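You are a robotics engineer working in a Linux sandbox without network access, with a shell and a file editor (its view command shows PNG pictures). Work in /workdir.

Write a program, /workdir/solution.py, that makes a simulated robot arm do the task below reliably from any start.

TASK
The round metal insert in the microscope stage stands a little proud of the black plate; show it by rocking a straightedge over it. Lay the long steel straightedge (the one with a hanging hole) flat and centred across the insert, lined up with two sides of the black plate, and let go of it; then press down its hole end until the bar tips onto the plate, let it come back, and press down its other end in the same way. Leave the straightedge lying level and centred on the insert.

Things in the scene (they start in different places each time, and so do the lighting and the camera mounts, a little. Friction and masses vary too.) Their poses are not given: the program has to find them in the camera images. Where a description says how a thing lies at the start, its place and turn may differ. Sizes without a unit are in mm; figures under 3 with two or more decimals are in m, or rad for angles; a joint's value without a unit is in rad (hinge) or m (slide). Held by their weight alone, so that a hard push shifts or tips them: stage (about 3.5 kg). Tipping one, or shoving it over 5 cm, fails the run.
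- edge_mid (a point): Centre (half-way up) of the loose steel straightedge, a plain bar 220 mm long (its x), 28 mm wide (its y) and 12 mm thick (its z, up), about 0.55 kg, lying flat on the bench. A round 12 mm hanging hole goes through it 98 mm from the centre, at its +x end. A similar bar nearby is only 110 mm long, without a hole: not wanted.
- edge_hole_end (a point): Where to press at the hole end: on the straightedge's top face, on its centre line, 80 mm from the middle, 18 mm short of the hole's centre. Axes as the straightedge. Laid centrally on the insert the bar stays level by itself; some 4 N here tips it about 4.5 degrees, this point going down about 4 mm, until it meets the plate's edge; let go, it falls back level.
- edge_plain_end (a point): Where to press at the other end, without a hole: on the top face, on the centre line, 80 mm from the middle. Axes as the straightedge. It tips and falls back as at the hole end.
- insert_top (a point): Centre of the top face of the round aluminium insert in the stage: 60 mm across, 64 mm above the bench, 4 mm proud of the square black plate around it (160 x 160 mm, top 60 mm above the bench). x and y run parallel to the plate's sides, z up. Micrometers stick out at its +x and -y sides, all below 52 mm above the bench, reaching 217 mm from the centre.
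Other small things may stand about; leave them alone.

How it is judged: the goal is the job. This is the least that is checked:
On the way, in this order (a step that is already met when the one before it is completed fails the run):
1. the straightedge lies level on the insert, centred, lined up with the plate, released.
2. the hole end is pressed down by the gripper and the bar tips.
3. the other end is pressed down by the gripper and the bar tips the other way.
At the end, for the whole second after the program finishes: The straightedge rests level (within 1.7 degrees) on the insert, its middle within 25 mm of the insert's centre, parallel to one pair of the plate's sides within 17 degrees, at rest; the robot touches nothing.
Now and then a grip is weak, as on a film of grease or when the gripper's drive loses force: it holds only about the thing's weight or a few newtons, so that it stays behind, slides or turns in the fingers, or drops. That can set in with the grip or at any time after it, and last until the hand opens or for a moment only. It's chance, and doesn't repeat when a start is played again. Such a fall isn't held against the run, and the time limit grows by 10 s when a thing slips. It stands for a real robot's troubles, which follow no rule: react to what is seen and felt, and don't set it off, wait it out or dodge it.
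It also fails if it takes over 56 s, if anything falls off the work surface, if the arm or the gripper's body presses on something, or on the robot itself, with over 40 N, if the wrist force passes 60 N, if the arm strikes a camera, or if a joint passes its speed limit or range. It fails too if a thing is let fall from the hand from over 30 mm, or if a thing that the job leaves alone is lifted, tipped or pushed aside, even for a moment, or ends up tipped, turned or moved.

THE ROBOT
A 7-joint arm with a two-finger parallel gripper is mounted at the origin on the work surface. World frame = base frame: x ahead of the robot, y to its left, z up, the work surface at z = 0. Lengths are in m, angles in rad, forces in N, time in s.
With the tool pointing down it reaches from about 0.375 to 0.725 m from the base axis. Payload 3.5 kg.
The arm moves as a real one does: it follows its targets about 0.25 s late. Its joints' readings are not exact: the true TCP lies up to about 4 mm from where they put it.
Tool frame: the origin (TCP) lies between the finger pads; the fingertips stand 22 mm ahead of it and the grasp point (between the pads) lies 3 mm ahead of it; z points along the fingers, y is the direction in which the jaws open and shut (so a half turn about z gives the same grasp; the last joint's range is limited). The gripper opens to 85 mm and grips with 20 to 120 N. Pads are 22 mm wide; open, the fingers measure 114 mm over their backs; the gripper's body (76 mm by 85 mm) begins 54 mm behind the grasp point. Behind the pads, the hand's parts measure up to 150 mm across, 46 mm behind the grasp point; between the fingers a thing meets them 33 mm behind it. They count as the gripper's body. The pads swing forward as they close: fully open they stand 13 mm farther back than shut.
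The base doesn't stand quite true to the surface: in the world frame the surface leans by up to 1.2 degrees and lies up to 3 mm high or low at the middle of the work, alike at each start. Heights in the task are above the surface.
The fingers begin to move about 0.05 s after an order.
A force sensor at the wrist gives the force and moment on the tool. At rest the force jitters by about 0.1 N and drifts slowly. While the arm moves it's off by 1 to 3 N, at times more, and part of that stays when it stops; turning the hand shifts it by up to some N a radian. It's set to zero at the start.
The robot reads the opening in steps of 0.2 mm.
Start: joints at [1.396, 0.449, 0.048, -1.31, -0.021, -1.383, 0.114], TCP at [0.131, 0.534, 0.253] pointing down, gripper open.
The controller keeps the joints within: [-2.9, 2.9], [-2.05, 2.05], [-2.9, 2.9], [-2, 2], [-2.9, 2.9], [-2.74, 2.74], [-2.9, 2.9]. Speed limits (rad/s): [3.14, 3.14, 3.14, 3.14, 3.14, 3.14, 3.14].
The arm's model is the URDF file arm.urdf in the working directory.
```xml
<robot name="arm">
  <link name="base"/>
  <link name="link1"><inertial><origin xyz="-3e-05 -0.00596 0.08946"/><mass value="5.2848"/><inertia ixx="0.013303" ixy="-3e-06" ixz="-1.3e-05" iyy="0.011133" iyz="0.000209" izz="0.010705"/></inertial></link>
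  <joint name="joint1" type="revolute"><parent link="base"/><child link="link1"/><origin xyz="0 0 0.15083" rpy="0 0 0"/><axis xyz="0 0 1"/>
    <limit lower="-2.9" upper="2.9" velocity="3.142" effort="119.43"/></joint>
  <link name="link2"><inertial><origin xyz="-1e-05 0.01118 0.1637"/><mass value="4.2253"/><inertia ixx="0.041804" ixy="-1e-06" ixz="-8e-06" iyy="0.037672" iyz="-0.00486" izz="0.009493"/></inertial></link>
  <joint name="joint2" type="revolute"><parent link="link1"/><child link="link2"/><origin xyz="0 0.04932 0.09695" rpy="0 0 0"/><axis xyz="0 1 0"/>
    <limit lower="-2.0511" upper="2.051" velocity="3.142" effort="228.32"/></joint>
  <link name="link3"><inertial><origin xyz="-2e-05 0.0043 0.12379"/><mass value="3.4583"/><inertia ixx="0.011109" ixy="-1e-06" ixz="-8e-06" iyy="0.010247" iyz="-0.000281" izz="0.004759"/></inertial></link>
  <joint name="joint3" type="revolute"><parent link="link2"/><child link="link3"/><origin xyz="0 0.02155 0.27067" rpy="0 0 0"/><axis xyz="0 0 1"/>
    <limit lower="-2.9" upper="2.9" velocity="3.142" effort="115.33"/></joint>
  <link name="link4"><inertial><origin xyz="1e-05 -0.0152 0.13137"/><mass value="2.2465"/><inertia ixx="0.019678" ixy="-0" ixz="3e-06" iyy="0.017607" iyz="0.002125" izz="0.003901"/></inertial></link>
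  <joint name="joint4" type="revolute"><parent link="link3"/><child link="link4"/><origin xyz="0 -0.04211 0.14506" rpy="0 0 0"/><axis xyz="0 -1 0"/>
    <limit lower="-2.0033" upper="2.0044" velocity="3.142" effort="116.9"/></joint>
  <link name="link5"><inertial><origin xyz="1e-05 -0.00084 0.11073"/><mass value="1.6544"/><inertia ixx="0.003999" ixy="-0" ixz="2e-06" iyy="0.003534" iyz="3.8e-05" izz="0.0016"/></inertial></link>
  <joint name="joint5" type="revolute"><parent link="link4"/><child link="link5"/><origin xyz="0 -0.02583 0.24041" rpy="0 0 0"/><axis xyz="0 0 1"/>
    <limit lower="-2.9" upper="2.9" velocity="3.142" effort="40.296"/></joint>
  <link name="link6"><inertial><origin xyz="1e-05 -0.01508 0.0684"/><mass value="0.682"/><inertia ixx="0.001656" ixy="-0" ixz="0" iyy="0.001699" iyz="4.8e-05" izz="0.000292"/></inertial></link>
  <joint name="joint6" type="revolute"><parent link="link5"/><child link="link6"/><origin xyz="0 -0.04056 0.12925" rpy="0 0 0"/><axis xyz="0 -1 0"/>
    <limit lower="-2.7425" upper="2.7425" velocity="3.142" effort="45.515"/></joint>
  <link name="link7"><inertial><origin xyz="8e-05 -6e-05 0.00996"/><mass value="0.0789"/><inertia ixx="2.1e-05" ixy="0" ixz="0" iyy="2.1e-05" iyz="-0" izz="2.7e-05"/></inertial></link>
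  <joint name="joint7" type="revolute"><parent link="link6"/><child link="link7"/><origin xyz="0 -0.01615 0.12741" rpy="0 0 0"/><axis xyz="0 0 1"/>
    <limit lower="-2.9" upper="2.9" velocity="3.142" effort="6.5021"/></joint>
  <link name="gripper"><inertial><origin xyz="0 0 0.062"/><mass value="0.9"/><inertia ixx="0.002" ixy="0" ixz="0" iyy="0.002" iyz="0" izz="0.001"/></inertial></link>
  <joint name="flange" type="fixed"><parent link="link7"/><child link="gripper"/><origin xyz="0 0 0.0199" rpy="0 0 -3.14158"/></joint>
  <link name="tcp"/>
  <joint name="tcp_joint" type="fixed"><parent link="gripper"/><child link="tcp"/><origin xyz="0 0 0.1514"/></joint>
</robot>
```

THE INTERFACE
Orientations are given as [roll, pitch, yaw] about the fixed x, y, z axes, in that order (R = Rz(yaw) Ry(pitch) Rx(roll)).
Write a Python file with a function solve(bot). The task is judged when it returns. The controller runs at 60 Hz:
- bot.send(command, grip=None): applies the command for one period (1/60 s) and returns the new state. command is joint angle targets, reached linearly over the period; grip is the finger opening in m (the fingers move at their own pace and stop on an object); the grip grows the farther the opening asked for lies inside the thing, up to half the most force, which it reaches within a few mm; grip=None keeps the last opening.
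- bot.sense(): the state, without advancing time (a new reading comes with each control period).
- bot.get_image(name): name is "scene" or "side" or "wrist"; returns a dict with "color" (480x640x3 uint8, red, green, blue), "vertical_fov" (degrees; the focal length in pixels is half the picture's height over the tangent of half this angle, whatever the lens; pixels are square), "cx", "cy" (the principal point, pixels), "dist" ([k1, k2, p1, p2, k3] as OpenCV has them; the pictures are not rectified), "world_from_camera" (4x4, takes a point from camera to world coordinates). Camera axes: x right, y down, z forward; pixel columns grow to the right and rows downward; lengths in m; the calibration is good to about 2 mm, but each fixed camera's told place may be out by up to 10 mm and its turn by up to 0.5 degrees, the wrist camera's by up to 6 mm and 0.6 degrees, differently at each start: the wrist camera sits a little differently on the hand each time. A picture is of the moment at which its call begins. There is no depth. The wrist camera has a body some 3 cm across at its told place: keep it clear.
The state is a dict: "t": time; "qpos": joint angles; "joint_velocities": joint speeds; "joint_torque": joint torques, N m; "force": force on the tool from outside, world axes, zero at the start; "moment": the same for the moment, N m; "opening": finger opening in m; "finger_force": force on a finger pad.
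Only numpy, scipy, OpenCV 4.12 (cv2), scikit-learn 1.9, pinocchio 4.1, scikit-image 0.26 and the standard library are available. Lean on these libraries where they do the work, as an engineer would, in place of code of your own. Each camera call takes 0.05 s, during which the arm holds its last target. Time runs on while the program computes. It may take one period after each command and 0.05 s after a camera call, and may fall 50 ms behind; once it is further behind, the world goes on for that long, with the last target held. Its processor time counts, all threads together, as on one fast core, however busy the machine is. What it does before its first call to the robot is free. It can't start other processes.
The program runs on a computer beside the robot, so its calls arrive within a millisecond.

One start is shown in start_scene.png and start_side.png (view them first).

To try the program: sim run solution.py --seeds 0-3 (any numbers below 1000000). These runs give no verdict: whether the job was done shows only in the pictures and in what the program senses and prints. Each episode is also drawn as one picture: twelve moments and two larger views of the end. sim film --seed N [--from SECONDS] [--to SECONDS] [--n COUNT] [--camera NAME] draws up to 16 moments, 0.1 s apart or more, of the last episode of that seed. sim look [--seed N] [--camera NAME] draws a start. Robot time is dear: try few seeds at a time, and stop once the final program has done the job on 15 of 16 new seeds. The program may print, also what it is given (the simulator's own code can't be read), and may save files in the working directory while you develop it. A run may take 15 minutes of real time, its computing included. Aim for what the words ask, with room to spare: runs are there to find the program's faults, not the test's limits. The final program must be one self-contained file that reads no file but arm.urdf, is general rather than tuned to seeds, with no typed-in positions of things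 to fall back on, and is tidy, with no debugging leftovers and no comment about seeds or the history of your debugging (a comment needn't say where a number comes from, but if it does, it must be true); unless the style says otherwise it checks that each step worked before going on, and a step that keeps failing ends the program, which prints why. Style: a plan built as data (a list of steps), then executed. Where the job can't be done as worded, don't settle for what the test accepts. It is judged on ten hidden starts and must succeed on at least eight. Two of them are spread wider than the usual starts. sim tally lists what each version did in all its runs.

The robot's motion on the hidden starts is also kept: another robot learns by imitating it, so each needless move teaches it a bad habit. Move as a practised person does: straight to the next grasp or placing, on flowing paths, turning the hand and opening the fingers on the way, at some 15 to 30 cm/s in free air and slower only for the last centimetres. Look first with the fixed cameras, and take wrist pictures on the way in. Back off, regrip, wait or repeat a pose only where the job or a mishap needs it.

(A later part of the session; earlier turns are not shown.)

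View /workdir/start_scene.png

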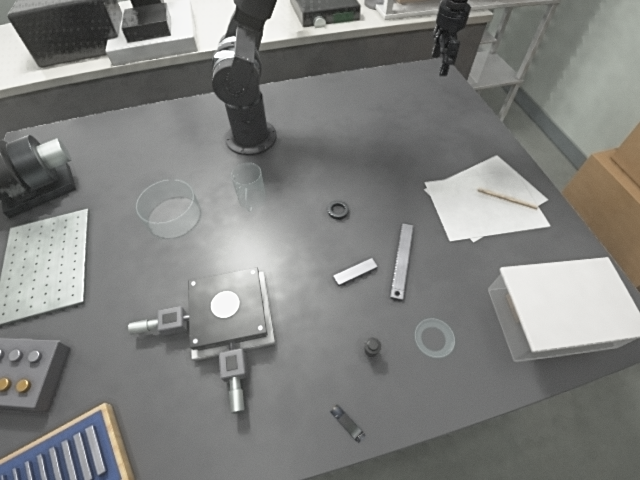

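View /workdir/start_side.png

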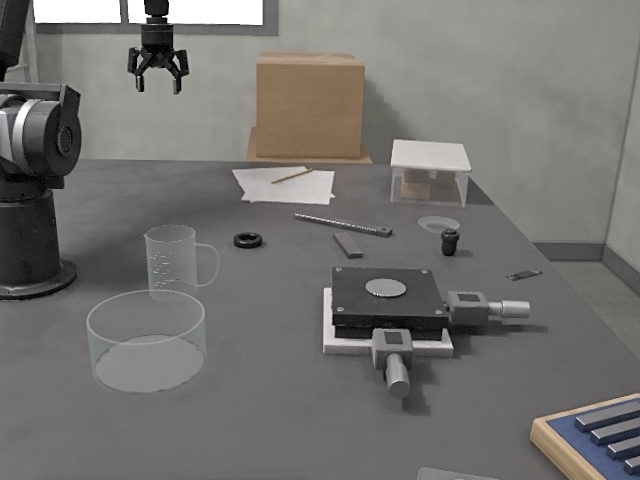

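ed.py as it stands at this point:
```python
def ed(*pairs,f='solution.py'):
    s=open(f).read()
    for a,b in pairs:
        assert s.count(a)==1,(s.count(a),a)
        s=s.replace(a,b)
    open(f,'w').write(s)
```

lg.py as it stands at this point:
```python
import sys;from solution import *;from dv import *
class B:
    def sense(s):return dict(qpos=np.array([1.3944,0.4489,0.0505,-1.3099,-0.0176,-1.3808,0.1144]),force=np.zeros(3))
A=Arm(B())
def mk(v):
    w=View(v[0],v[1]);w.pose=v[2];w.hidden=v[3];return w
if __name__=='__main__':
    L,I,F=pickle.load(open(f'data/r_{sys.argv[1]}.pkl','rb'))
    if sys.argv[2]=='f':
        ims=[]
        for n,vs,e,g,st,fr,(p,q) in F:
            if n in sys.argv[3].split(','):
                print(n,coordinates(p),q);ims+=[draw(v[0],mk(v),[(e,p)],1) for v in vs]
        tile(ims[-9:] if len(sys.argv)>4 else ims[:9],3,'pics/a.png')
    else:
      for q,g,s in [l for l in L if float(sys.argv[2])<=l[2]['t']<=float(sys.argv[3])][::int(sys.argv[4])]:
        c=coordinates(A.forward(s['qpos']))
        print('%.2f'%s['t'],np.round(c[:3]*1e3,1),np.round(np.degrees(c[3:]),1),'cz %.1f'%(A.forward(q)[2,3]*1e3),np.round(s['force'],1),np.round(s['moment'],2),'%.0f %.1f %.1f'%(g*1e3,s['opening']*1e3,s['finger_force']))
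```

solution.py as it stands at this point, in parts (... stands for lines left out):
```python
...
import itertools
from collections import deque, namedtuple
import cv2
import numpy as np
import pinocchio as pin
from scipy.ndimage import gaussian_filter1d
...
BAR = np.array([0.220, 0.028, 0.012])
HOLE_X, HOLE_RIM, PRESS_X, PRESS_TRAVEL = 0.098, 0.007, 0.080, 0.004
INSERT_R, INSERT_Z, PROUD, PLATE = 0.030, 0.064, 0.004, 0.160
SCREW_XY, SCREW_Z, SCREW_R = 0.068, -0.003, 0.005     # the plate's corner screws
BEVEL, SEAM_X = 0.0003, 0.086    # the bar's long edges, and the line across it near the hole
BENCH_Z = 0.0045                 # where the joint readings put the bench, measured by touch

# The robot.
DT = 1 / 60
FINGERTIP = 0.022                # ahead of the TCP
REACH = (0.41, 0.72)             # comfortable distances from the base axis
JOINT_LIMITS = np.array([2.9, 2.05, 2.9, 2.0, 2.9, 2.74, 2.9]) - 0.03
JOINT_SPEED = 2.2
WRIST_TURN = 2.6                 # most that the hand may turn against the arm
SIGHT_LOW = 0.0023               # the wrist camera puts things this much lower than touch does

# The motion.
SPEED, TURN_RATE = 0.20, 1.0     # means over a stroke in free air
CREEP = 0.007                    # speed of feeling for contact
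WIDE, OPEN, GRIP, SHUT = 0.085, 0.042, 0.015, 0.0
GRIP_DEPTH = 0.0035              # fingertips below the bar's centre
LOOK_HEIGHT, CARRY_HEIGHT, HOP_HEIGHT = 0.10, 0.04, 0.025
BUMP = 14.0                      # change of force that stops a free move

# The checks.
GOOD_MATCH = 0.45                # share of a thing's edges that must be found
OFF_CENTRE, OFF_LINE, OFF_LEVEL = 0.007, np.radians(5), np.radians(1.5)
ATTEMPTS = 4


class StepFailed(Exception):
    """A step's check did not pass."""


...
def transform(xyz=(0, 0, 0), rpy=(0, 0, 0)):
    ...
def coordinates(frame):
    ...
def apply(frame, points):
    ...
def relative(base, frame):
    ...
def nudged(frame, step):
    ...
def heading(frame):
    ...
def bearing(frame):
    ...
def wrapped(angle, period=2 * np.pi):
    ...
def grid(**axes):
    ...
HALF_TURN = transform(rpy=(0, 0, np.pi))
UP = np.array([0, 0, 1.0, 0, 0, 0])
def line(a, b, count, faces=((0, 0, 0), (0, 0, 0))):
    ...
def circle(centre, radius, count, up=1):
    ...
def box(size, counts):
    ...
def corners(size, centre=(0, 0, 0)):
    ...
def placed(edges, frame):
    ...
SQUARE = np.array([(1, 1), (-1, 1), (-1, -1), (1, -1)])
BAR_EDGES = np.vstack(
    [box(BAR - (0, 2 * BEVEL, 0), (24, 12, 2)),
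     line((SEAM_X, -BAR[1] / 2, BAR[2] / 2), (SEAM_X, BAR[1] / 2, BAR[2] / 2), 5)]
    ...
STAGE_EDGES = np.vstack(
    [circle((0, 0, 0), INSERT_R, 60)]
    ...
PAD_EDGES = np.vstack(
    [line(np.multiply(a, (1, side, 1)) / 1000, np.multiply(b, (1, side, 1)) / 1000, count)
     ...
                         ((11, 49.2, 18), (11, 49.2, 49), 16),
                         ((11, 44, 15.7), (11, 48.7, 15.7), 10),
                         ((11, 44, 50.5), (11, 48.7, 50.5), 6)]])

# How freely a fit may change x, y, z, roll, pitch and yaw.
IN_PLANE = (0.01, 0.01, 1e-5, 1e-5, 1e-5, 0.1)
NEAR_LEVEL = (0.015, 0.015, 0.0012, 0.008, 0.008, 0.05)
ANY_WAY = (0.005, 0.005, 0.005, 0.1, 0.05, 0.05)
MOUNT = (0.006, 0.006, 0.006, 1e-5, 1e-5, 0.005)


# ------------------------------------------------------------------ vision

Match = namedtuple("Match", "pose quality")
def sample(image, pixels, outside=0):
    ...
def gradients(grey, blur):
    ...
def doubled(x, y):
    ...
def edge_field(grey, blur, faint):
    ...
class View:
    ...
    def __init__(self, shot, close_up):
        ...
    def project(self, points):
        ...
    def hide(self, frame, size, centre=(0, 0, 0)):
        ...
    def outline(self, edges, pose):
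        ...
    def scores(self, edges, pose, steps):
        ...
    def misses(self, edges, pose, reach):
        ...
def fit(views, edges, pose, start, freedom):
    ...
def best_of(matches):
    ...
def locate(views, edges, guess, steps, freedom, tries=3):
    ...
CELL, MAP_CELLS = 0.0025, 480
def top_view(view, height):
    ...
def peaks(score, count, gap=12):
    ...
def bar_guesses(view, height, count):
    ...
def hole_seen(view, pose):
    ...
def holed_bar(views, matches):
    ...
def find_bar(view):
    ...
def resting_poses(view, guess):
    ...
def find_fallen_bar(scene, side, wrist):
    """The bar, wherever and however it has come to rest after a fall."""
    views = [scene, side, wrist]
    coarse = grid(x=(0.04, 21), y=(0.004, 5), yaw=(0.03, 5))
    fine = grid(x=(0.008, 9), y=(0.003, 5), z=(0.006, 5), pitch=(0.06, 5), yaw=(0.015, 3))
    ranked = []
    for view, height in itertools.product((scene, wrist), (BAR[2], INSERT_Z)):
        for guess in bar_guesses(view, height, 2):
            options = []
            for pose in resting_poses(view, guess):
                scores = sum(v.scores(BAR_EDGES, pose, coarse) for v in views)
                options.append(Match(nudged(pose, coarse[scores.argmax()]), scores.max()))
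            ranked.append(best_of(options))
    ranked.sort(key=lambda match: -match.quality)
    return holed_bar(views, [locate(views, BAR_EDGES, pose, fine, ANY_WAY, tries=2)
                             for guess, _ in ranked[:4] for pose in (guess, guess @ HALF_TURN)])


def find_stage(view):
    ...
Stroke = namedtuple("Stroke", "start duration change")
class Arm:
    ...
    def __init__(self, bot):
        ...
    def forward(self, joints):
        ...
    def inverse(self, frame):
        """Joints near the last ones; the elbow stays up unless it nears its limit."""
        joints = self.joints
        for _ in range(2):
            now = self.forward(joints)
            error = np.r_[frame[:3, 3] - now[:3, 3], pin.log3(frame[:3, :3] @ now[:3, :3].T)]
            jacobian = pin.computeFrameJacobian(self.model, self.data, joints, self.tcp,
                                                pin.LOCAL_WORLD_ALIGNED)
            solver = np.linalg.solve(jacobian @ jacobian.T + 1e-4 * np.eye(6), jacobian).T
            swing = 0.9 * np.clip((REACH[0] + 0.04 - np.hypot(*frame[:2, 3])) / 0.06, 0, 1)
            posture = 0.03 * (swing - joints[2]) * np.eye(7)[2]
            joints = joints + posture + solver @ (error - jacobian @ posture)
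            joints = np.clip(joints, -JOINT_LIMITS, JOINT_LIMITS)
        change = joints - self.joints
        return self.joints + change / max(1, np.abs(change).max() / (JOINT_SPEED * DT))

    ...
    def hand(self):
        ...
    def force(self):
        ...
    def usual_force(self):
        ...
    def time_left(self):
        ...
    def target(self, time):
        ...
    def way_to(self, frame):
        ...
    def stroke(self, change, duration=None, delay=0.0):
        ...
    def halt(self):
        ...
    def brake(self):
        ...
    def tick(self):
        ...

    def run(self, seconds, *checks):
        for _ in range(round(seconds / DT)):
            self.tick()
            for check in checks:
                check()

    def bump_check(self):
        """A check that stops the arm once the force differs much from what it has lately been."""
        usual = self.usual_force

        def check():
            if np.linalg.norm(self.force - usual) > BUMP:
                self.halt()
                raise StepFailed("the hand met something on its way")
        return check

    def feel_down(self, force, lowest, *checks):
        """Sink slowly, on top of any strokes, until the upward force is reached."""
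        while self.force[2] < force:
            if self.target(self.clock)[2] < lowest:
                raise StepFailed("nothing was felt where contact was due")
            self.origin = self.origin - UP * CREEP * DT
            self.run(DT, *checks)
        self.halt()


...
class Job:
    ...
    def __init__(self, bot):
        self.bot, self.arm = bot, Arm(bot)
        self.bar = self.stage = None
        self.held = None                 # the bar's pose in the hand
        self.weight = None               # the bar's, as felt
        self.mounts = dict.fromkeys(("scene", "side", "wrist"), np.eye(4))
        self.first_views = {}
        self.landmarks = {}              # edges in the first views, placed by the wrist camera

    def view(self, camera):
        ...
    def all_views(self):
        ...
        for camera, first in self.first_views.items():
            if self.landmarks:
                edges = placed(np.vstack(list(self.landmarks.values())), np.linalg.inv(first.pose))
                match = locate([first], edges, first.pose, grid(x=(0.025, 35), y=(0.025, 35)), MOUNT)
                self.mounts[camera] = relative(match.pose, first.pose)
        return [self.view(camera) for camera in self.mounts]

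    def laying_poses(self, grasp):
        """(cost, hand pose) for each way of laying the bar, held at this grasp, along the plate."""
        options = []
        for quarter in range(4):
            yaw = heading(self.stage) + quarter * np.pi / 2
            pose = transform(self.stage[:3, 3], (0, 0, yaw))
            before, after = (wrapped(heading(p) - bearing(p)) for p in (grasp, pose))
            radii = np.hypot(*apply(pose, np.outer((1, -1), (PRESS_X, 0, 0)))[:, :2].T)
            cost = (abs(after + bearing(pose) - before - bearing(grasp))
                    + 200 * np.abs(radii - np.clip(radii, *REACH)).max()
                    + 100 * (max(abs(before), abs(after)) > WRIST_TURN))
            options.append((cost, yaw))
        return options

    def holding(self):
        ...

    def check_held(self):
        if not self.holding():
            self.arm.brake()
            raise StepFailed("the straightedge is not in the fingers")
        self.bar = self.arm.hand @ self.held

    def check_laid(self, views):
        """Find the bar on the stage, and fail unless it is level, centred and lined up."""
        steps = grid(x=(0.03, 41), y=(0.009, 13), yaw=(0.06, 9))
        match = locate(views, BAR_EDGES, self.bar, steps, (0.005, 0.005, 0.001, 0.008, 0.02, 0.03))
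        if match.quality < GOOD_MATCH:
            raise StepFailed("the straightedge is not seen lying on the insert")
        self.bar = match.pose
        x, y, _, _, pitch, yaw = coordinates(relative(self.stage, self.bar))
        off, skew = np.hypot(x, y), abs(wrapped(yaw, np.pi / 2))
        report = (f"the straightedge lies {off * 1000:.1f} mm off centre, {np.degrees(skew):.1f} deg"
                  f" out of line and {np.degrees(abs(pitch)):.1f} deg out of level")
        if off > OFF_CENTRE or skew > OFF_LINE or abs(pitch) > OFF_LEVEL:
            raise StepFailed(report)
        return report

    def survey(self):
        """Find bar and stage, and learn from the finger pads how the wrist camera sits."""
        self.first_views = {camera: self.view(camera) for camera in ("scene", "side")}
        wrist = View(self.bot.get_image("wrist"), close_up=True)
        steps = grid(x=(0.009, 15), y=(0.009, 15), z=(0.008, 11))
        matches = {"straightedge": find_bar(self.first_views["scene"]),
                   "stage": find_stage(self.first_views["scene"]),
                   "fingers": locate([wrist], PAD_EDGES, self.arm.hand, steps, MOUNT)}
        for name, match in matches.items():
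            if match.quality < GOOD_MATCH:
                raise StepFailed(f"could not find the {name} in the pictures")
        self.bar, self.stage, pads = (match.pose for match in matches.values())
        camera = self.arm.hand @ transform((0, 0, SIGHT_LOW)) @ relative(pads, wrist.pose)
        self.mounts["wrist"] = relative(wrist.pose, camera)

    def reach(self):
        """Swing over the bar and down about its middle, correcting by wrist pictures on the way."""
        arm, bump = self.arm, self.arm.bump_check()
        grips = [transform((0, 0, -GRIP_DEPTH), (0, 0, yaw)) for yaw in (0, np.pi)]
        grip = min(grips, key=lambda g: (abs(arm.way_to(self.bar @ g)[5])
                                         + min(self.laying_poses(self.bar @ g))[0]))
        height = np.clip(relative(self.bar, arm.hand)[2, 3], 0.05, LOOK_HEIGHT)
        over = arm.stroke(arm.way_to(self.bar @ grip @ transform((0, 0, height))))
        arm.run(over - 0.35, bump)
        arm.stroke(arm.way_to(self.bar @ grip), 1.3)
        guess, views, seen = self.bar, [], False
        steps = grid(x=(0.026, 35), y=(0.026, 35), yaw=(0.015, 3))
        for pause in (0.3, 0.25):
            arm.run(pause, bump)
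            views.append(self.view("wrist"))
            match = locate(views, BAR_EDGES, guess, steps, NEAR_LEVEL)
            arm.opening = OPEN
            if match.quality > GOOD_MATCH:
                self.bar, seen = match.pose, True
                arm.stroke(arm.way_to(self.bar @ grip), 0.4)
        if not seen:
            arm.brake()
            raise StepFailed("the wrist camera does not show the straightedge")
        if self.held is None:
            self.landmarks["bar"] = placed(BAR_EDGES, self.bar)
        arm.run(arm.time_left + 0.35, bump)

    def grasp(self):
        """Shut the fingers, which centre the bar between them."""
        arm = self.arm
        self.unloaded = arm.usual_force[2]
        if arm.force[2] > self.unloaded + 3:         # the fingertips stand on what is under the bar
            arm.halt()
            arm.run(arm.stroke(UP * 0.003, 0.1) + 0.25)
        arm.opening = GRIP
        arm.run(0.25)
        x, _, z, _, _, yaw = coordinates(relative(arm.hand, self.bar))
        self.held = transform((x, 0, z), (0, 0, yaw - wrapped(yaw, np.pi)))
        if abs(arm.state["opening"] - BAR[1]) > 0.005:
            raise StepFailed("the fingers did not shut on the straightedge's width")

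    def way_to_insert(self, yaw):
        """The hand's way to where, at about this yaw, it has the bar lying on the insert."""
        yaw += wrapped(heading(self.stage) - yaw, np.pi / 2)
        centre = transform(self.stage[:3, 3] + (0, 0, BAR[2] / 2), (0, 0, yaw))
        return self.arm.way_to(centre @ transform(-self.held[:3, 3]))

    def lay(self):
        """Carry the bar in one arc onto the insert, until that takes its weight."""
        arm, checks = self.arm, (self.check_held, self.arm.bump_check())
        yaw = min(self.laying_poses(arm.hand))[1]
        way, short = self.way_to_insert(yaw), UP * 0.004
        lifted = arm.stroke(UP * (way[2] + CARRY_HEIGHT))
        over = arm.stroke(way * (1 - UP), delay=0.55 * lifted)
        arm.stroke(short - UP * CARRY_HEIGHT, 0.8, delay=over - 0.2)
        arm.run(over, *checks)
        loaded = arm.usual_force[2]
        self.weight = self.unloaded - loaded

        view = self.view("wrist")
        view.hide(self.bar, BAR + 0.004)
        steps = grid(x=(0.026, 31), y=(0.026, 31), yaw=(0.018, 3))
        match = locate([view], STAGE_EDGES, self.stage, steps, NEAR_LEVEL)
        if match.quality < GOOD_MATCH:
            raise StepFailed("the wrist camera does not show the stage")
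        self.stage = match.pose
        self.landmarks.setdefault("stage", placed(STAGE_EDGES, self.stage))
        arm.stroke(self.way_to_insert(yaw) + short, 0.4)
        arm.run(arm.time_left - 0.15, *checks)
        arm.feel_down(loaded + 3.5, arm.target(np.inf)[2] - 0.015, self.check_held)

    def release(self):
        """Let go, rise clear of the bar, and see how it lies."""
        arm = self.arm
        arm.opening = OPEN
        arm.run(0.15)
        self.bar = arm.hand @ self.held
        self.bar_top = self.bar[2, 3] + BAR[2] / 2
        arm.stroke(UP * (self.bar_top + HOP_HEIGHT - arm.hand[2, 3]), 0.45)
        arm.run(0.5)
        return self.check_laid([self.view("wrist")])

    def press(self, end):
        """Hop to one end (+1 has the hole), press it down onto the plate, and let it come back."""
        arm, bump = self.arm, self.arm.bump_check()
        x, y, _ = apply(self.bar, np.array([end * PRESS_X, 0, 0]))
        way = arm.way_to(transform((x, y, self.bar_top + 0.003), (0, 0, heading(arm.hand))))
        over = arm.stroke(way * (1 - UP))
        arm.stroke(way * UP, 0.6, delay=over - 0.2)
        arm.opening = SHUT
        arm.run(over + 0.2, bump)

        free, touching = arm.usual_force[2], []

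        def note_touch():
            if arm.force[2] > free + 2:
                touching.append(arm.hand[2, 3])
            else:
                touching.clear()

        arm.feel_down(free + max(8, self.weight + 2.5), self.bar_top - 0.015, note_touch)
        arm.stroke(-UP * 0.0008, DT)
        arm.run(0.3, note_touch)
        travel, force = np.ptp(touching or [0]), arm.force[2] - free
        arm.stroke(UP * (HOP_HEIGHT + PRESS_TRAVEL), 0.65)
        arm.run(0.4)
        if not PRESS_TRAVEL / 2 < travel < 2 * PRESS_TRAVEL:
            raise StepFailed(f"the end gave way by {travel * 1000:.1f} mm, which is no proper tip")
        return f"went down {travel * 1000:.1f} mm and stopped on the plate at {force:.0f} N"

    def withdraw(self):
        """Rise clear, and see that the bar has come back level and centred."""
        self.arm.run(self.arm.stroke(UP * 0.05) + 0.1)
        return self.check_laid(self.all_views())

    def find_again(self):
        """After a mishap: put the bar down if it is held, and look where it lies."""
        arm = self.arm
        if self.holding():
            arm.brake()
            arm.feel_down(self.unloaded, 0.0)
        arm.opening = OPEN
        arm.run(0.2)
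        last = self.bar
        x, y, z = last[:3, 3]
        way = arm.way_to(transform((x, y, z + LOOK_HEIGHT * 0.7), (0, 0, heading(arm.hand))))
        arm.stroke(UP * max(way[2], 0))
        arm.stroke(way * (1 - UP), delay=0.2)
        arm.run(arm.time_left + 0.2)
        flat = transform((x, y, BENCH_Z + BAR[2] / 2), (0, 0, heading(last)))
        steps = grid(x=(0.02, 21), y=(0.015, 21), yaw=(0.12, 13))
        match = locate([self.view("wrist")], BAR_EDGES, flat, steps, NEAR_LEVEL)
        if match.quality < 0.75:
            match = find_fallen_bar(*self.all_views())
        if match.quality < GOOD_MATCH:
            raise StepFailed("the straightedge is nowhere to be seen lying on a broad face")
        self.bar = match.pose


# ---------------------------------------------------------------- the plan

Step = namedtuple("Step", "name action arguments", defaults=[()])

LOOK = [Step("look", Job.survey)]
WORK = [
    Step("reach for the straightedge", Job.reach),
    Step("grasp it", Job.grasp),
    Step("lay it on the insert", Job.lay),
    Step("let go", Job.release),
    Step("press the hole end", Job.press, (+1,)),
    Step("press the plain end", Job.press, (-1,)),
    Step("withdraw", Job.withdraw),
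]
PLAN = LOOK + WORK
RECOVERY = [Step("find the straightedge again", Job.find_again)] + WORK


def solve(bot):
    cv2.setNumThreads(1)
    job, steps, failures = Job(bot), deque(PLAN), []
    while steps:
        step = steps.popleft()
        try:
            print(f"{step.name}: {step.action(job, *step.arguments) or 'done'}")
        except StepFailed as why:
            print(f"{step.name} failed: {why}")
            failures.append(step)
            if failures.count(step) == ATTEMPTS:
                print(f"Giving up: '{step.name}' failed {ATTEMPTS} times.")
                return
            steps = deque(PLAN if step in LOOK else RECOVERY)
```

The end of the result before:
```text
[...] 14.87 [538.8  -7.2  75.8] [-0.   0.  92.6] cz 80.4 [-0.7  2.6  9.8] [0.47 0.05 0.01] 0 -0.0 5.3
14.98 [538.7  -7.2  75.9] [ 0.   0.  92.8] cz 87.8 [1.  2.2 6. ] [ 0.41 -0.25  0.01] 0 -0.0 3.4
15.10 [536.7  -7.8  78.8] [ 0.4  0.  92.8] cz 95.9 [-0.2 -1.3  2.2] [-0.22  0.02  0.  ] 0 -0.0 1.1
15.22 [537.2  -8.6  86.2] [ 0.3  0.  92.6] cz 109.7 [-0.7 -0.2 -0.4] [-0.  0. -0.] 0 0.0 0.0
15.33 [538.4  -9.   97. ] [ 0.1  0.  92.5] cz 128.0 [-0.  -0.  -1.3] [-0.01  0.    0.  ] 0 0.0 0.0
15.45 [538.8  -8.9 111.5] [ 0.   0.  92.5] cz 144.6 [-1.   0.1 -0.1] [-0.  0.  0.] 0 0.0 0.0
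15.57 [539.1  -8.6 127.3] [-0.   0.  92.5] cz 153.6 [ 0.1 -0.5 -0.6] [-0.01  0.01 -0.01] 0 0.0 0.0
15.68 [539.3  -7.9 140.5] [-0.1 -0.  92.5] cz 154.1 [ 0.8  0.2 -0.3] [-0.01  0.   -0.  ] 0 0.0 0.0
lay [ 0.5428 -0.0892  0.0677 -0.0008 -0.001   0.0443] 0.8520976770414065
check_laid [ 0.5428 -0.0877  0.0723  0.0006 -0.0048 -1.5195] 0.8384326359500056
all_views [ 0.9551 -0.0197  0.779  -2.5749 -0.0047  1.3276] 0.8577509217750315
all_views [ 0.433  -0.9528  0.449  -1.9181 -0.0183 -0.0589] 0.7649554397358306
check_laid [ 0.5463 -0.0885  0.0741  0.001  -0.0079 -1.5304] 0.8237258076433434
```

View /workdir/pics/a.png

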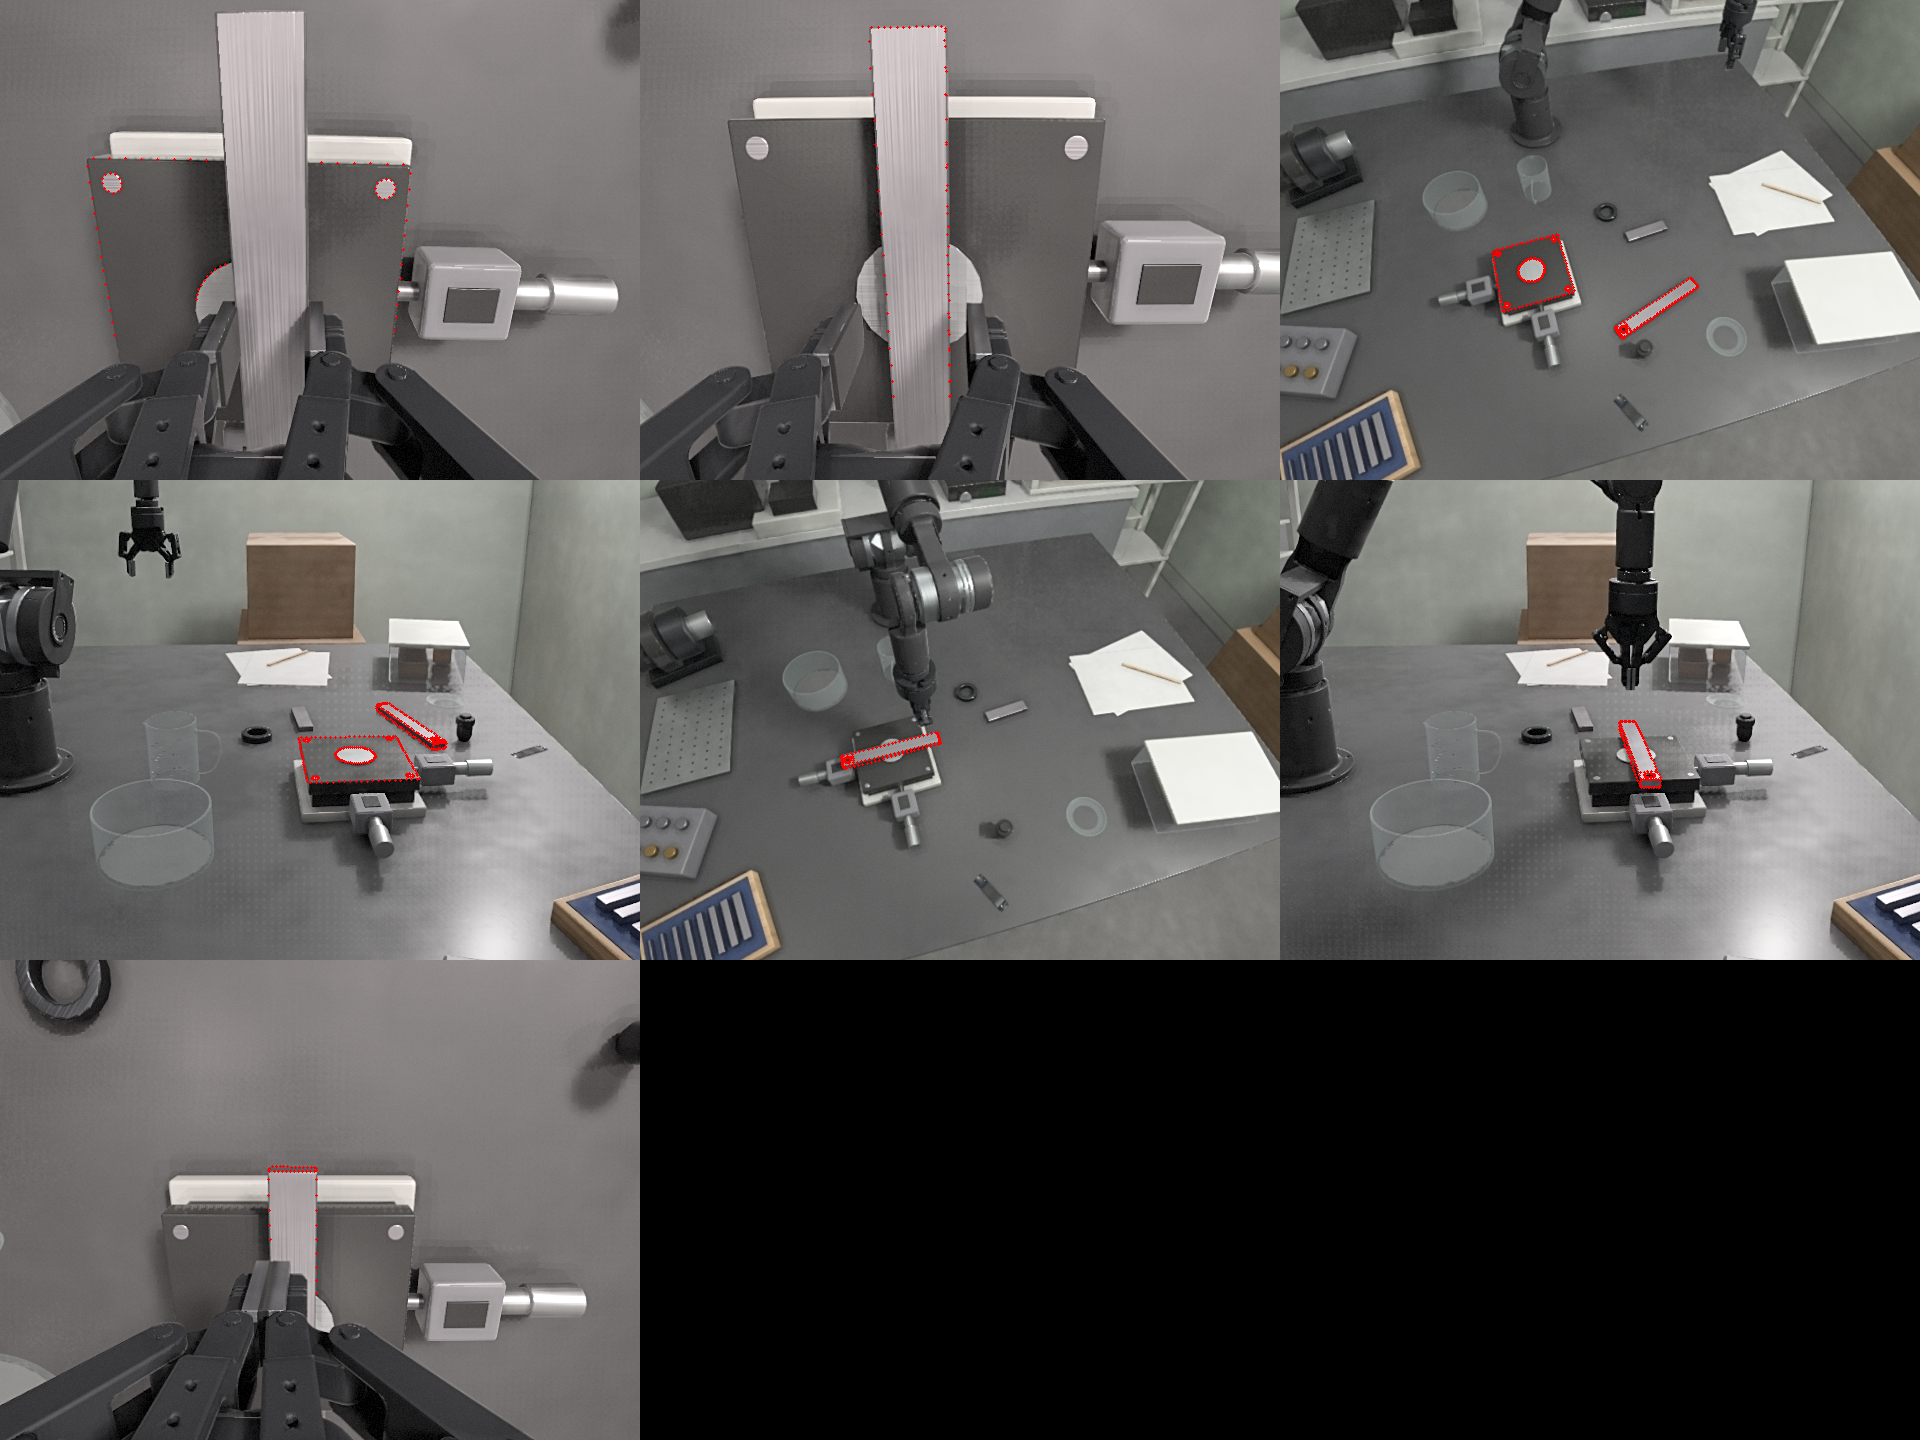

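```bash
cd /workdir; cat > e2.py <<'E'
from ed import ed
s=open('solution.py').read()
def between(a,b): i=s.index(a); return s[i:s.index(b,i)]
ed((between("    def bump_check","    def feel_down"),'''    def check_free(self):
        """Stop the arm if something pushes the hand up or aside."""
        x, y, z = self.force
        if np.linalg.norm((x, y, max(z, 0))) > BUMP:
            self.halt()
            raise StepFailed("the hand met something on its way")

'''),
("# change of force that","# force that"),
("ANY_WAY = (0.005, 0.005, 0.005, 0.1, 0.05, 0.05)","ON_INSERT = (0.01, 0.01, 0.001, 0.008, 0.015, 0.05)\nIN_HAND = (0.005, 0.001, 0.004, 1e-5, 0.05, 0.005)\nANY_WAY = (0.01, 0.01, 0.005, 0.03, 0.04, 0.05)"),
(between("        self.bar = self.stage = None","        self.mounts ="),'''        self.bar = self.stage = None
        self.freedom = NEAR_LEVEL        # how far the bar may lie otherwise than believed
        self.held = None                 # the bar's pose in the hand
        self.unloaded = 0.0              # the upward force reading with the hand empty
        self.weight = 0.0                # the bar's, as felt
'''),
(between("    def laying_poses","        options = []\n        for quarter"),'''    def laying_yaws(self, grasp):
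        """(cost, hand yaw) for each way of laying the bar along the plate from this grasp."""
'''),
(between("    def check_laid","    def survey"),'''    def lie(self):
        """Whether the bar lies centred, lined up and level on the insert, and the figures."""
        x, y, _, _, pitch, yaw = coordinates(relative(self.stage, self.bar))
        off, skew, lean = np.hypot(x, y), abs(wrapped(yaw, np.pi / 2)), abs(pitch)
        return (off < OFF_CENTRE and skew < OFF_LINE and lean < OFF_LEVEL,
                f"the straightedge lies {off * 1000:.1f} mm off centre, {np.degrees(skew):.1f} deg"
                f" out of line and {np.degrees(lean):.1f} deg out of level")

    def is_laid(self):
        return "stage" in self.landmarks and self.lie()[0]

    def lying_flat(self, support):
        """The bar's pose if it lies where last known, flat on a support of this height."""
        return transform((*self.bar[:2, 3], support + BAR[2] / 2), (0, 0, heading(self.bar)))

    def check_laid(self, views):
        """Find the bar on the insert, and fail unless it lies as it should."""
        steps = grid(x=(0.02, 27), y=(0.009, 13), yaw=(0.06, 9))
        match = locate(views, BAR_EDGES, self.lying_flat(self.stage[2, 3]), steps, ON_INSERT)
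        if match.quality < GOOD_MATCH:
            raise StepFailed("the straightedge is not seen lying on the insert")
        self.bar = match.pose
        good, report = self.lie()
        if not good:
            raise StepFailed(report)
        return report

    def follow_slip(self, view):
        """Correct the bar's pose in the hand if the wrist picture shows that it slid or turned."""
        still = locate([view], BAR_EDGES, self.bar, grid(), IN_HAND, tries=1)
        if still.quality < CLEAR_MATCH:
            steps = grid(x=(0.012, 13), z=(0.008, 9), pitch=(0.04, 5))
            moved = best_of(locate([view], BAR_EDGES, self.bar @ transform(rpy=(0, pitch, 0)),
                                   steps, IN_HAND, tries=1) for pitch in np.linspace(-0.4, 0.4, 9))
            if moved.quality > max(GOOD_MATCH, still.quality + 0.25):
                print("the straightedge has shifted in the fingers")
                self.bar, self.held = moved.pose, relative(self.arm.hand, moved.pose)

    def way_to_insert(self, yaw):
        """The hand's way to where, at about this yaw, it has the bar lying on the insert."""
        yaw += heading(self.held)
        yaw += wrapped(heading(self.stage) - yaw, np.pi / 2)
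        laid = transform(self.stage[:3, 3] + (0, 0, BAR[2] / 2), (0, 0, yaw))
        return self.arm.way_to(laid @ np.linalg.inv(self.held))

'''),
(s[s.index("    def reach(self)"):],'''    def reach(self):
        """Swing over the bar and down about its middle, correcting by wrist pictures on the way."""
        arm = self.arm
        grips = [transform((0, 0, -GRIP_DEPTH), (0, 0, yaw)) for yaw in (0, np.pi)]
        grip = min(grips, key=lambda g: (abs(arm.way_to(self.bar @ g)[5])
                                         + min(self.laying_yaws(self.bar @ g))[0]))
        height = np.clip(relative(self.bar, arm.hand)[2, 3], 0.8 * LOOK_HEIGHT, LOOK_HEIGHT)
        over = arm.stroke(arm.way_to(self.bar @ grip @ transform((0, 0, height))))
        arm.run(over - 0.45, arm.check_free)
        arm.stroke(arm.way_to(self.bar @ grip), 1.3)

        guess, views, seen = self.bar, [], False
        steps = grid(x=(0.026, 35), y=(0.026, 35), yaw=(0.015, 3))
        for pause in (0.35, 0.25):
            arm.run(pause, arm.check_free)
            views.append(self.view("wrist"))
            match = locate(views, BAR_EDGES, guess, steps, self.freedom)
            arm.opening = OPEN
            if match.quality > GOOD_MATCH:
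                self.bar, seen = match.pose, True
                arm.stroke(arm.way_to(self.bar @ grip), 0.4)
        if not seen:
            arm.brake()
            raise StepFailed("the wrist camera does not show the straightedge")
        if self.held is None:
            self.landmarks["bar"] = placed(BAR_EDGES, self.bar)
        arm.run(arm.time_left + 0.35, arm.check_free)

    def grasp(self):
        """Shut the fingers, which centre the bar between them."""
        arm = self.arm
        self.unloaded = arm.usual_force[2]
        if arm.force[2] > self.unloaded + 3:         # the fingertips stand on the bar's support
            arm.halt()
            arm.run(arm.stroke(UP * 0.003, 0.1) + 0.25)
        arm.opening = GRIP
        arm.run(0.25)
        x, _, z, _, _, yaw = coordinates(relative(arm.hand, self.bar))
        self.held = transform((x, 0, z), (0, 0, yaw - wrapped(yaw, np.pi)))
        if abs(arm.state["opening"] - BAR[1]) > 0.005:
            raise StepFailed("the fingers did not shut on the straightedge's width")

    def lay(self):
        """Carry the bar in one arc onto the insert, until that takes its weight."""
        arm = self.arm
        yaw = min(self.laying_yaws(arm.hand))[1]
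        way, short = self.way_to_insert(yaw), UP * 0.004
        lifted = arm.stroke(UP * (way[2] + CARRY_HEIGHT))
        over = arm.stroke(way * (1 - UP), delay=0.55 * lifted)
        arm.stroke(short - UP * CARRY_HEIGHT, 0.8, delay=over - 0.15)
        arm.run(LIFT_OFF, self.check_held)
        arm.run(over + 0.1 - LIFT_OFF, self.check_held, arm.check_free)

        view = self.view("wrist")
        self.follow_slip(view)
        view.hide(self.bar, BAR + 0.004)
        steps = grid(x=(0.026, 31), y=(0.026, 31), yaw=(0.018, 3))
        match = locate([view], STAGE_EDGES, self.stage, steps, NEAR_LEVEL)
        if match.quality < GOOD_MATCH:
            raise StepFailed("the wrist camera does not show the stage")
        self.stage = match.pose
        self.landmarks.setdefault("stage", placed(STAGE_EDGES, self.stage))
        arm.stroke(self.way_to_insert(yaw) + short, 0.4)
        arm.run(arm.time_left - 0.25, self.check_held, arm.check_free)

        loaded = arm.usual_force[2]
        self.weight = self.unloaded - loaded
        arm.feel_down(loaded + 3.5, self.stage[2, 3] - 0.01, self.check_held)

    def release(self):
        """Let go, rise clear of the bar, and see how it lies."""
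        arm = self.arm
        arm.opening = OPEN
        arm.run(0.1)
        arm.run(arm.stroke(UP * (BAR[2] + HOP_HEIGHT), 0.45))
        return self.check_laid([self.view("wrist")])

    def press(self, end):
        """Hop to one end (+1 has the hole), press it down onto the plate, and let it come back."""
        arm, top = self.arm, self.stage[2, 3] + BAR[2]
        x, y, _ = apply(self.bar, np.array([end * PRESS_X, 0, 0]))
        way = arm.way_to(transform((x, y, top + 0.002), (0, 0, heading(arm.hand))))
        over = arm.stroke(way * (1 - UP))
        down = arm.stroke(way * UP, max(0.6, 3 * np.sqrt(abs(way[2]))), delay=over - 0.25)
        arm.opening = SHUT
        arm.run(down - 0.2, arm.check_free)

        free, heights = arm.usual_force[2], []

        def note_touch():
            if arm.force[2] > free + 2:
                heights.append(arm.hand[2, 3])
            elif arm.force[2] < free + 1:
                heights.clear()

        arm.feel_down(free + max(7.5, self.weight + 2), top - 0.015, note_touch)
        arm.stroke(-UP * 0.0007, DT)
        arm.run(0.2, note_touch)
        travel, force = np.ptp(heights or [0]), arm.force[2] - free

        # As it starts to rise the hand drifts towards the base, which would drag the bar along.
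        outward = np.r_[x, y, 0, 0, 0, 0] / np.hypot(x, y)
        arm.stroke(UP * 0.006 + outward * 0.001, 0.45)
        arm.stroke(UP * HOP_HEIGHT, 0.45, delay=0.4)
        arm.run(0.65)
        if not PRESS_TRAVEL / 2 < travel < 2 * PRESS_TRAVEL:
            raise StepFailed(f"the end gave way by {travel * 1000:.1f} mm, which is no proper tip")
        return f"went down {travel * 1000:.1f} mm and stopped on the plate at {force:.0f} N"

    def withdraw(self):
        """Rise clear, and see that the bar has come back level and centred."""
        self.arm.run(self.arm.stroke(UP * 0.05) + 0.1)
        return self.check_laid(self.all_views())

    def find_again(self):
        """After a mishap: put the bar down if it is held, rise, and look where it lies."""
        arm = self.arm
        if self.holding():
            arm.brake()
            arm.feel_down(self.unloaded - 1, BENCH_Z - 0.01, speed=3 * CREEP)
            self.bar = arm.hand @ self.held
        arm.opening = OPEN
        arm.run(0.1)
        above = self.bar[:3, 3] + (0, 0, 0.8 * LOOK_HEIGHT)
        way = arm.way_to(transform(above, (0, 0, heading(arm.hand))))
        arm.stroke(UP * max(way[2], 0))
        arm.stroke(way * (1 - UP), delay=0.2)
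        arm.run(arm.time_left + 0.2)

        view, steps = self.view("wrist"), grid(x=(0.026, 27), y=(0.015, 21), yaw=(0.12, 13))
        supports = (BENCH_Z, self.stage[2, 3])
        match = best_of(locate([view], BAR_EDGES, self.lying_flat(z), steps, NEAR_LEVEL)
                        for z in supports)
        if match.quality < CLEAR_MATCH or not hole_seen(view, match.pose):
            match = find_fallen_bar(*self.all_views())
        if match.quality < GOOD_MATCH:
            raise StepFailed("the straightedge is nowhere to be seen lying on a broad face")
        self.bar, self.freedom = match.pose, ANY_WAY
        if abs(self.bar[2, 0]) < 0.025 and self.bar[2, 3] < BENCH_Z + BAR[2]:
            self.bar, self.freedom = self.lying_flat(BENCH_Z), NEAR_LEVEL


# ---------------------------------------------------------------- the plan

Step = namedtuple("Step", "name action arguments skip_if", defaults=[(), None])

LOOK = [Step("look", Job.survey)]
LAY = [
    Step("reach for the straightedge", Job.reach),
    Step("grasp it", Job.grasp),
    Step("lay it on the insert", Job.lay),
    Step("let go", Job.release),
]
ROCK = [
    Step("press the hole end", Job.press, (+1,)),
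    Step("press the plain end", Job.press, (-1,)),
    Step("withdraw", Job.withdraw),
]
RECOVER = [Step("find the straightedge again", Job.find_again)]
PLAN = LOOK + LAY + ROCK


def solve(bot):
    cv2.setNumThreads(1)
    job, steps, failures = Job(bot), list(PLAN), []
    while steps:
        step = steps.pop(0)
        try:
            print(f"{step.name}: {step.action(job, *step.arguments) or 'done'}")
        except StepFailed as why:
            print(f"{step.name} failed: {why}")
            failures.append(step)
            if failures.count(step) == ATTEMPTS:
                print(f"Giving up: '{step.name}' failed {ATTEMPTS} times.")
                return
            steps = list(PLAN if step in LOOK else RECOVER)
        else:
            if step in RECOVER:
                steps = list(ROCK if job.is_laid() else LAY + ROCK)
'''),
("arguments skip_if\", defaults=[(), None]","arguments\", defaults=[()]"),
("def feel_down(self, force, lowest, *checks):","def feel_down(self, force, lowest, *checks, speed=CREEP):"),
("UP * CREEP * DT","UP * speed * DT"),
("GOOD_MATCH = 0.45                # share of a thing's edges that must be found\n","GOOD_MATCH = 0.45                # share of a thing's edges that must be found\nCLEAR_MATCH = 0.75               # share above which no other pose needs trying\n"),
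("BUMP = 14.0 ","LIFT_OFF = 0.4                   # time that the lagging arm takes to leave a surface\nBUMP = 14.0 "),
)
E
python3 e2.py; cat > t6.py <<'E'
from lg import *;import solution as S,inspect,textwrap
src=textwrap.dedent(inspect.getsource(Arm.inverse))
for sw in (0,.9,-.9):
  d={};exec(src.replace('0.9 *','%f *'%sw),S.__dict__,d);Arm.inverse=d['inverse']
  for r in (.36,.38,.4,.42,.44,.72,.75,.77,.79):
    A=Arm(B());a=coordinates(A.hand);b=np.array([r*.9,r*.436,.007,0,0,.5])
    for u in np.r_[np.linspace(0,1,200),np.ones(30)]:
        p=a+(b-a)*u;A.joints=A.inverse(transform(p[:3],p[3:]))
    print(sw,r,np.round(coordinates(A.forward(A.joints))-b,4),np.round(A.joints,2))
E
python3 t6.py
```

```text
0 0.36 [ 0.0301  0.0235  0.0143  0.0029 -0.0617  0.0178] [ 1.03  0.56 -0.55 -1.97  0.46 -0.67 -0.32]
0 0.38 [ 0.0212  0.0157  0.0101  0.0024 -0.0435  0.0087] [ 0.91  0.53 -0.4  -1.97  0.33 -0.66 -0.2 ]
0 0.4 [ 0.0129  0.009   0.0061  0.0017 -0.0263  0.0032] [ 0.79  0.51 -0.25 -1.97  0.2  -0.66 -0.09]
0 0.42 [ 0.0047  0.0031  0.0022  0.0007 -0.0096  0.0004] [ 0.66  0.49 -0.09 -1.97  0.07 -0.67  0.01]
0 0.44 [ 0.  0. -0.  0. -0.  0.] [ 0.59  0.51 -0.03 -1.94  0.02 -0.7   0.06]
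0 0.72 [-0. -0.  0. -0. -0. -0.] [ 0.52  1.08  0.01 -0.81 -0.01 -1.25  0.03]
0 0.75 [-0. -0.  0. -0. -0.  0.] [ 0.52  1.19  0.02 -0.59 -0.02 -1.37  0.03]
0 0.77 [-0. -0. -0. -0. -0.  0.] [ 0.52  1.29  0.03 -0.38 -0.03 -1.48  0.03]
0 0.79 [-0.0002 -0.0001 -0.     -0.     -0.0001  0.    ] [ 0.4   1.33  0.89 -0.25 -0.86 -1.65  0.09]
0.9 0.36 [ 0.062   0.0466  0.0376  0.0091 -0.1334  0.0181] [ 0.87  0.45 -0.33 -1.97  0.24 -0.63 -0.12]
0.9 0.38 [ 0.0545  0.0385  0.0324  0.0088 -0.1157  0.008 ] [ 0.74  0.43 -0.17 -1.97  0.12 -0.63 -0.02]
0.9 0.4 [ 0.0413  0.0278  0.0235  0.007  -0.0863  0.0018] [ 0.63  0.44 -0.06 -1.97  0.04 -0.64  0.05]
0.9 0.42 [ 0.0221  0.0144  0.0116  0.0037 -0.0454 -0.0005] [ 0.56  0.46  0.02 -1.97 -0.02 -0.66  0.09]
0.9 0.44 [ 0.0023  0.0015  0.0011  0.0004 -0.0047 -0.0002] [ 0.49  0.48  0.1  -1.97 -0.08 -0.69  0.14]
0.9 0.72 [-0. -0.  0. -0. -0. -0.] [ 0.52  1.08  0.01 -0.81 -0.01 -1.25  0.03]
0.9 0.75 [-0. -0.  0. -0. -0.  0.] [ 0.52  1.19  0.02 -0.59 -0.02 -1.37  0.03]
0.9 0.77 [-0. -0. -0. -0. -0.  0.] [ 0.52  1.29  0.03 -0.38 -0.03 -1.48  0.03]
0.9 0.79 [-0.0002 -0.0001 -0.     -0.     -0.0001  0.    ] [ 0.4   1.33  0.89 -0.25 -0.86 -1.65  0.09]
-0.9 0.36 [-0.  0.  0. -0. -0.  0.] [ 1.18  0.73 -0.81 -1.96  0.76 -0.78 -0.57]
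-0.9 0.38 [-0.  0.  0. -0. -0.  0.] [ 1.15  0.75 -0.79 -1.91  0.74 -0.8  -0.55]
-0.9 0.4 [-0.  0.  0. -0. -0.  0.] [ 1.07  0.7  -0.67 -1.88  0.61 -0.77 -0.44]
-0.9 0.42 [-0. -0.  0. -0. -0. -0.] [ 0.91  0.62 -0.44 -1.88  0.38 -0.73 -0.25]
-0.9 0.44 [ 0.  0. -0.  0. -0.  0.] [ 0.73  0.56 -0.2  -1.89  0.16 -0.71 -0.07]
-0.9 0.72 [-0. -0.  0. -0. -0. -0.] [ 0.52  1.08  0.01 -0.81 -0.01 -1.25  0.03]
-0.9 0.75 [-0. -0.  0. -0. -0.  0.] [ 0.52  1.19  0.02 -0.59 -0.02 -1.37  0.03]
-0.9 0.77 [-0. -0. -0. -0. -0.  0.] [ 0.52  1.29  0.03 -0.38 -0.03 -1.48  0.03]
-0.9 0.79 [-0.0002 -0.0001 -0.     -0.     -0.0001  0.    ] [ 0.4   1.33  0.89 -0.25 -0.86 -1.65  0.09]
```

```bash
cd /workdir; python3 - <<'E'
from ed import ed
ed(("swing = 0.9 * np.clip((REACH[0] + 0.04 -","swing = -0.9 * np.clip((REACH[0] + 0.01 -"),("(0.41, 0.72)","(0.43, 0.73)"),("200 * np.abs","60 * np.abs"),("/ 0.06, 0, 1)","/ 0.08, 0, 1)"))
E
mv data/r_* old/; cat solution.py tail.py > dev.py && sim run dev.py --seeds 3-6 | grep -v drawn
```

```text
seed 3: ran (17.18 s, 0.3 s of it while the program computed)
  peaks (forces smoothed over 0.04 s; joint_speed as a share of its limit): {'wrist_N': 10.75, 'joint_speed': 0.26}
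  printed:
    0.5 look: done
    5.1 reach for the straightedge: done
    5.3 grasp it: done
    8.7 lay it on the insert: done
    9.2 let go: the straightedge lies 0.5 mm off centre, 0.2 deg out of line and 0.2 deg out of level
    12.1 press the hole end: went down 3.6 mm and stopped on the plate at 10 N
    15.1 press the plain end: went down 3.6 mm and stopped on the plate at 10 N
    15.9 withdraw: the straightedge lies 1.6 mm off centre, 0.8 deg out of line and 0.2 deg out of level
    data/r_413169.pkl survey=0.73 reach=0.95 reach=0.94 follow_=0.90 lay=0.85 check_l=0.86 all_vie=0.86 all_vie=0.76 check_l=0.83
seed 4: ran (16.89 s, 0.31 s of it while the program computed)
  peaks (forces smoothed over 0.04 s; joint_speed as a share of its limit): {'wrist_N': 10.82, 'joint_speed': 0.37}
  printed:
    0.5 look: done
    4.4 reach for the straightedge: done
    4.7 grasp it: done
    8.4 lay it on the insert: done
    9.0 let go: the straightedge lies 0.7 mm off centre, 0.1 deg out of line and 0.1 deg out of level
    11.7 press the hole end: went down 3.4 mm and stopped on the plate at 10 N
    14.8 press the plain end: went down 3.7 mm and stopped on the plate at 10 N
    15.6 withdraw: the straightedge lies 1.4 mm off centre, 0.2 deg out of line and 0.1 deg out of level
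    data/r_124666.pkl survey=0.75 reach=0.89 reach=0.89 follow_=0.63 <genexp=0.33 <genexp=0.42 <genexp=0.55 <genexp=0.58 <genexp=0.64 <genexp=0.65 <genexp=0.59 <genexp=0.58 <genexp=0.50 lay=0.79 check_l=0.77 all_vie=0.87 all_vie=0.73 check_l=0.82
seed 5: ran (16.35 s, 0.32 s of it while the program computed)
  peaks (forces smoothed over 0.04 s; joint_speed as a share of its limit): {'wrist_N': 13.88, 'joint_speed': 0.28}
  printed:
    0.5 look: done
    4.7 reach for the straightedge: done
    5.0 grasp it: done
    7.7 lay it on the insert: done
    8.3 let go: the straightedge lies 1.4 mm off centre, 0.3 deg out of line and 0.4 deg out of level
    11.1 press the hole end: went down 3.8 mm and stopped on the plate at 11 N
    14.3 press the plain end: went down 3.5 mm and stopped on the plate at 11 N
    15.1 withdraw: the straightedge lies 2.1 mm off centre, 1.7 deg out of line and 0.2 deg out of level
    data/r_381292.pkl survey=0.75 reach=0.92 reach=0.92 follow_=0.69 <genexp=0.30 <genexp=0.47 <genexp=0.45 <genexp=0.65 <genexp=0.61 <genexp=0.66 <genexp=0.66 <genexp=0.52 <genexp=0.54 lay=0.83 check_l=0.76 all_vie=0.88 all_vie=0.77 check_l=0.81
seed 6: ran (16.38 s, 0.28 s of it while the program computed)
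  peaks (forces smoothed over 0.04 s; joint_speed as a share of its limit): {'wrist_N': 15.47, 'joint_speed': 0.24}
  printed:
    0.4 look: done
    4.0 reach for the straightedge: done
    4.3 grasp it: done
    7.7 lay it on the insert: done
    8.3 let go: the straightedge lies 0.6 mm off centre, 0.2 deg out of line and 0.2 deg out of level
    11.2 press the hole end: went down 3.7 mm and stopped on the plate at 11 N
    14.3 press the plain end: went down 3.4 mm and stopped on the plate at 12 N
    15.1 withdraw: the straightedge lies 1.3 mm off centre, 1.2 deg out of line and 0.2 deg out of level
    data/r_810407.pkl survey=0.76 reach=0.91 reach=0.91 follow_=0.89 lay=0.74 check_l=0.84 all_vie=0.90 all_vie=0.76 check_l=0.84
4 run
```

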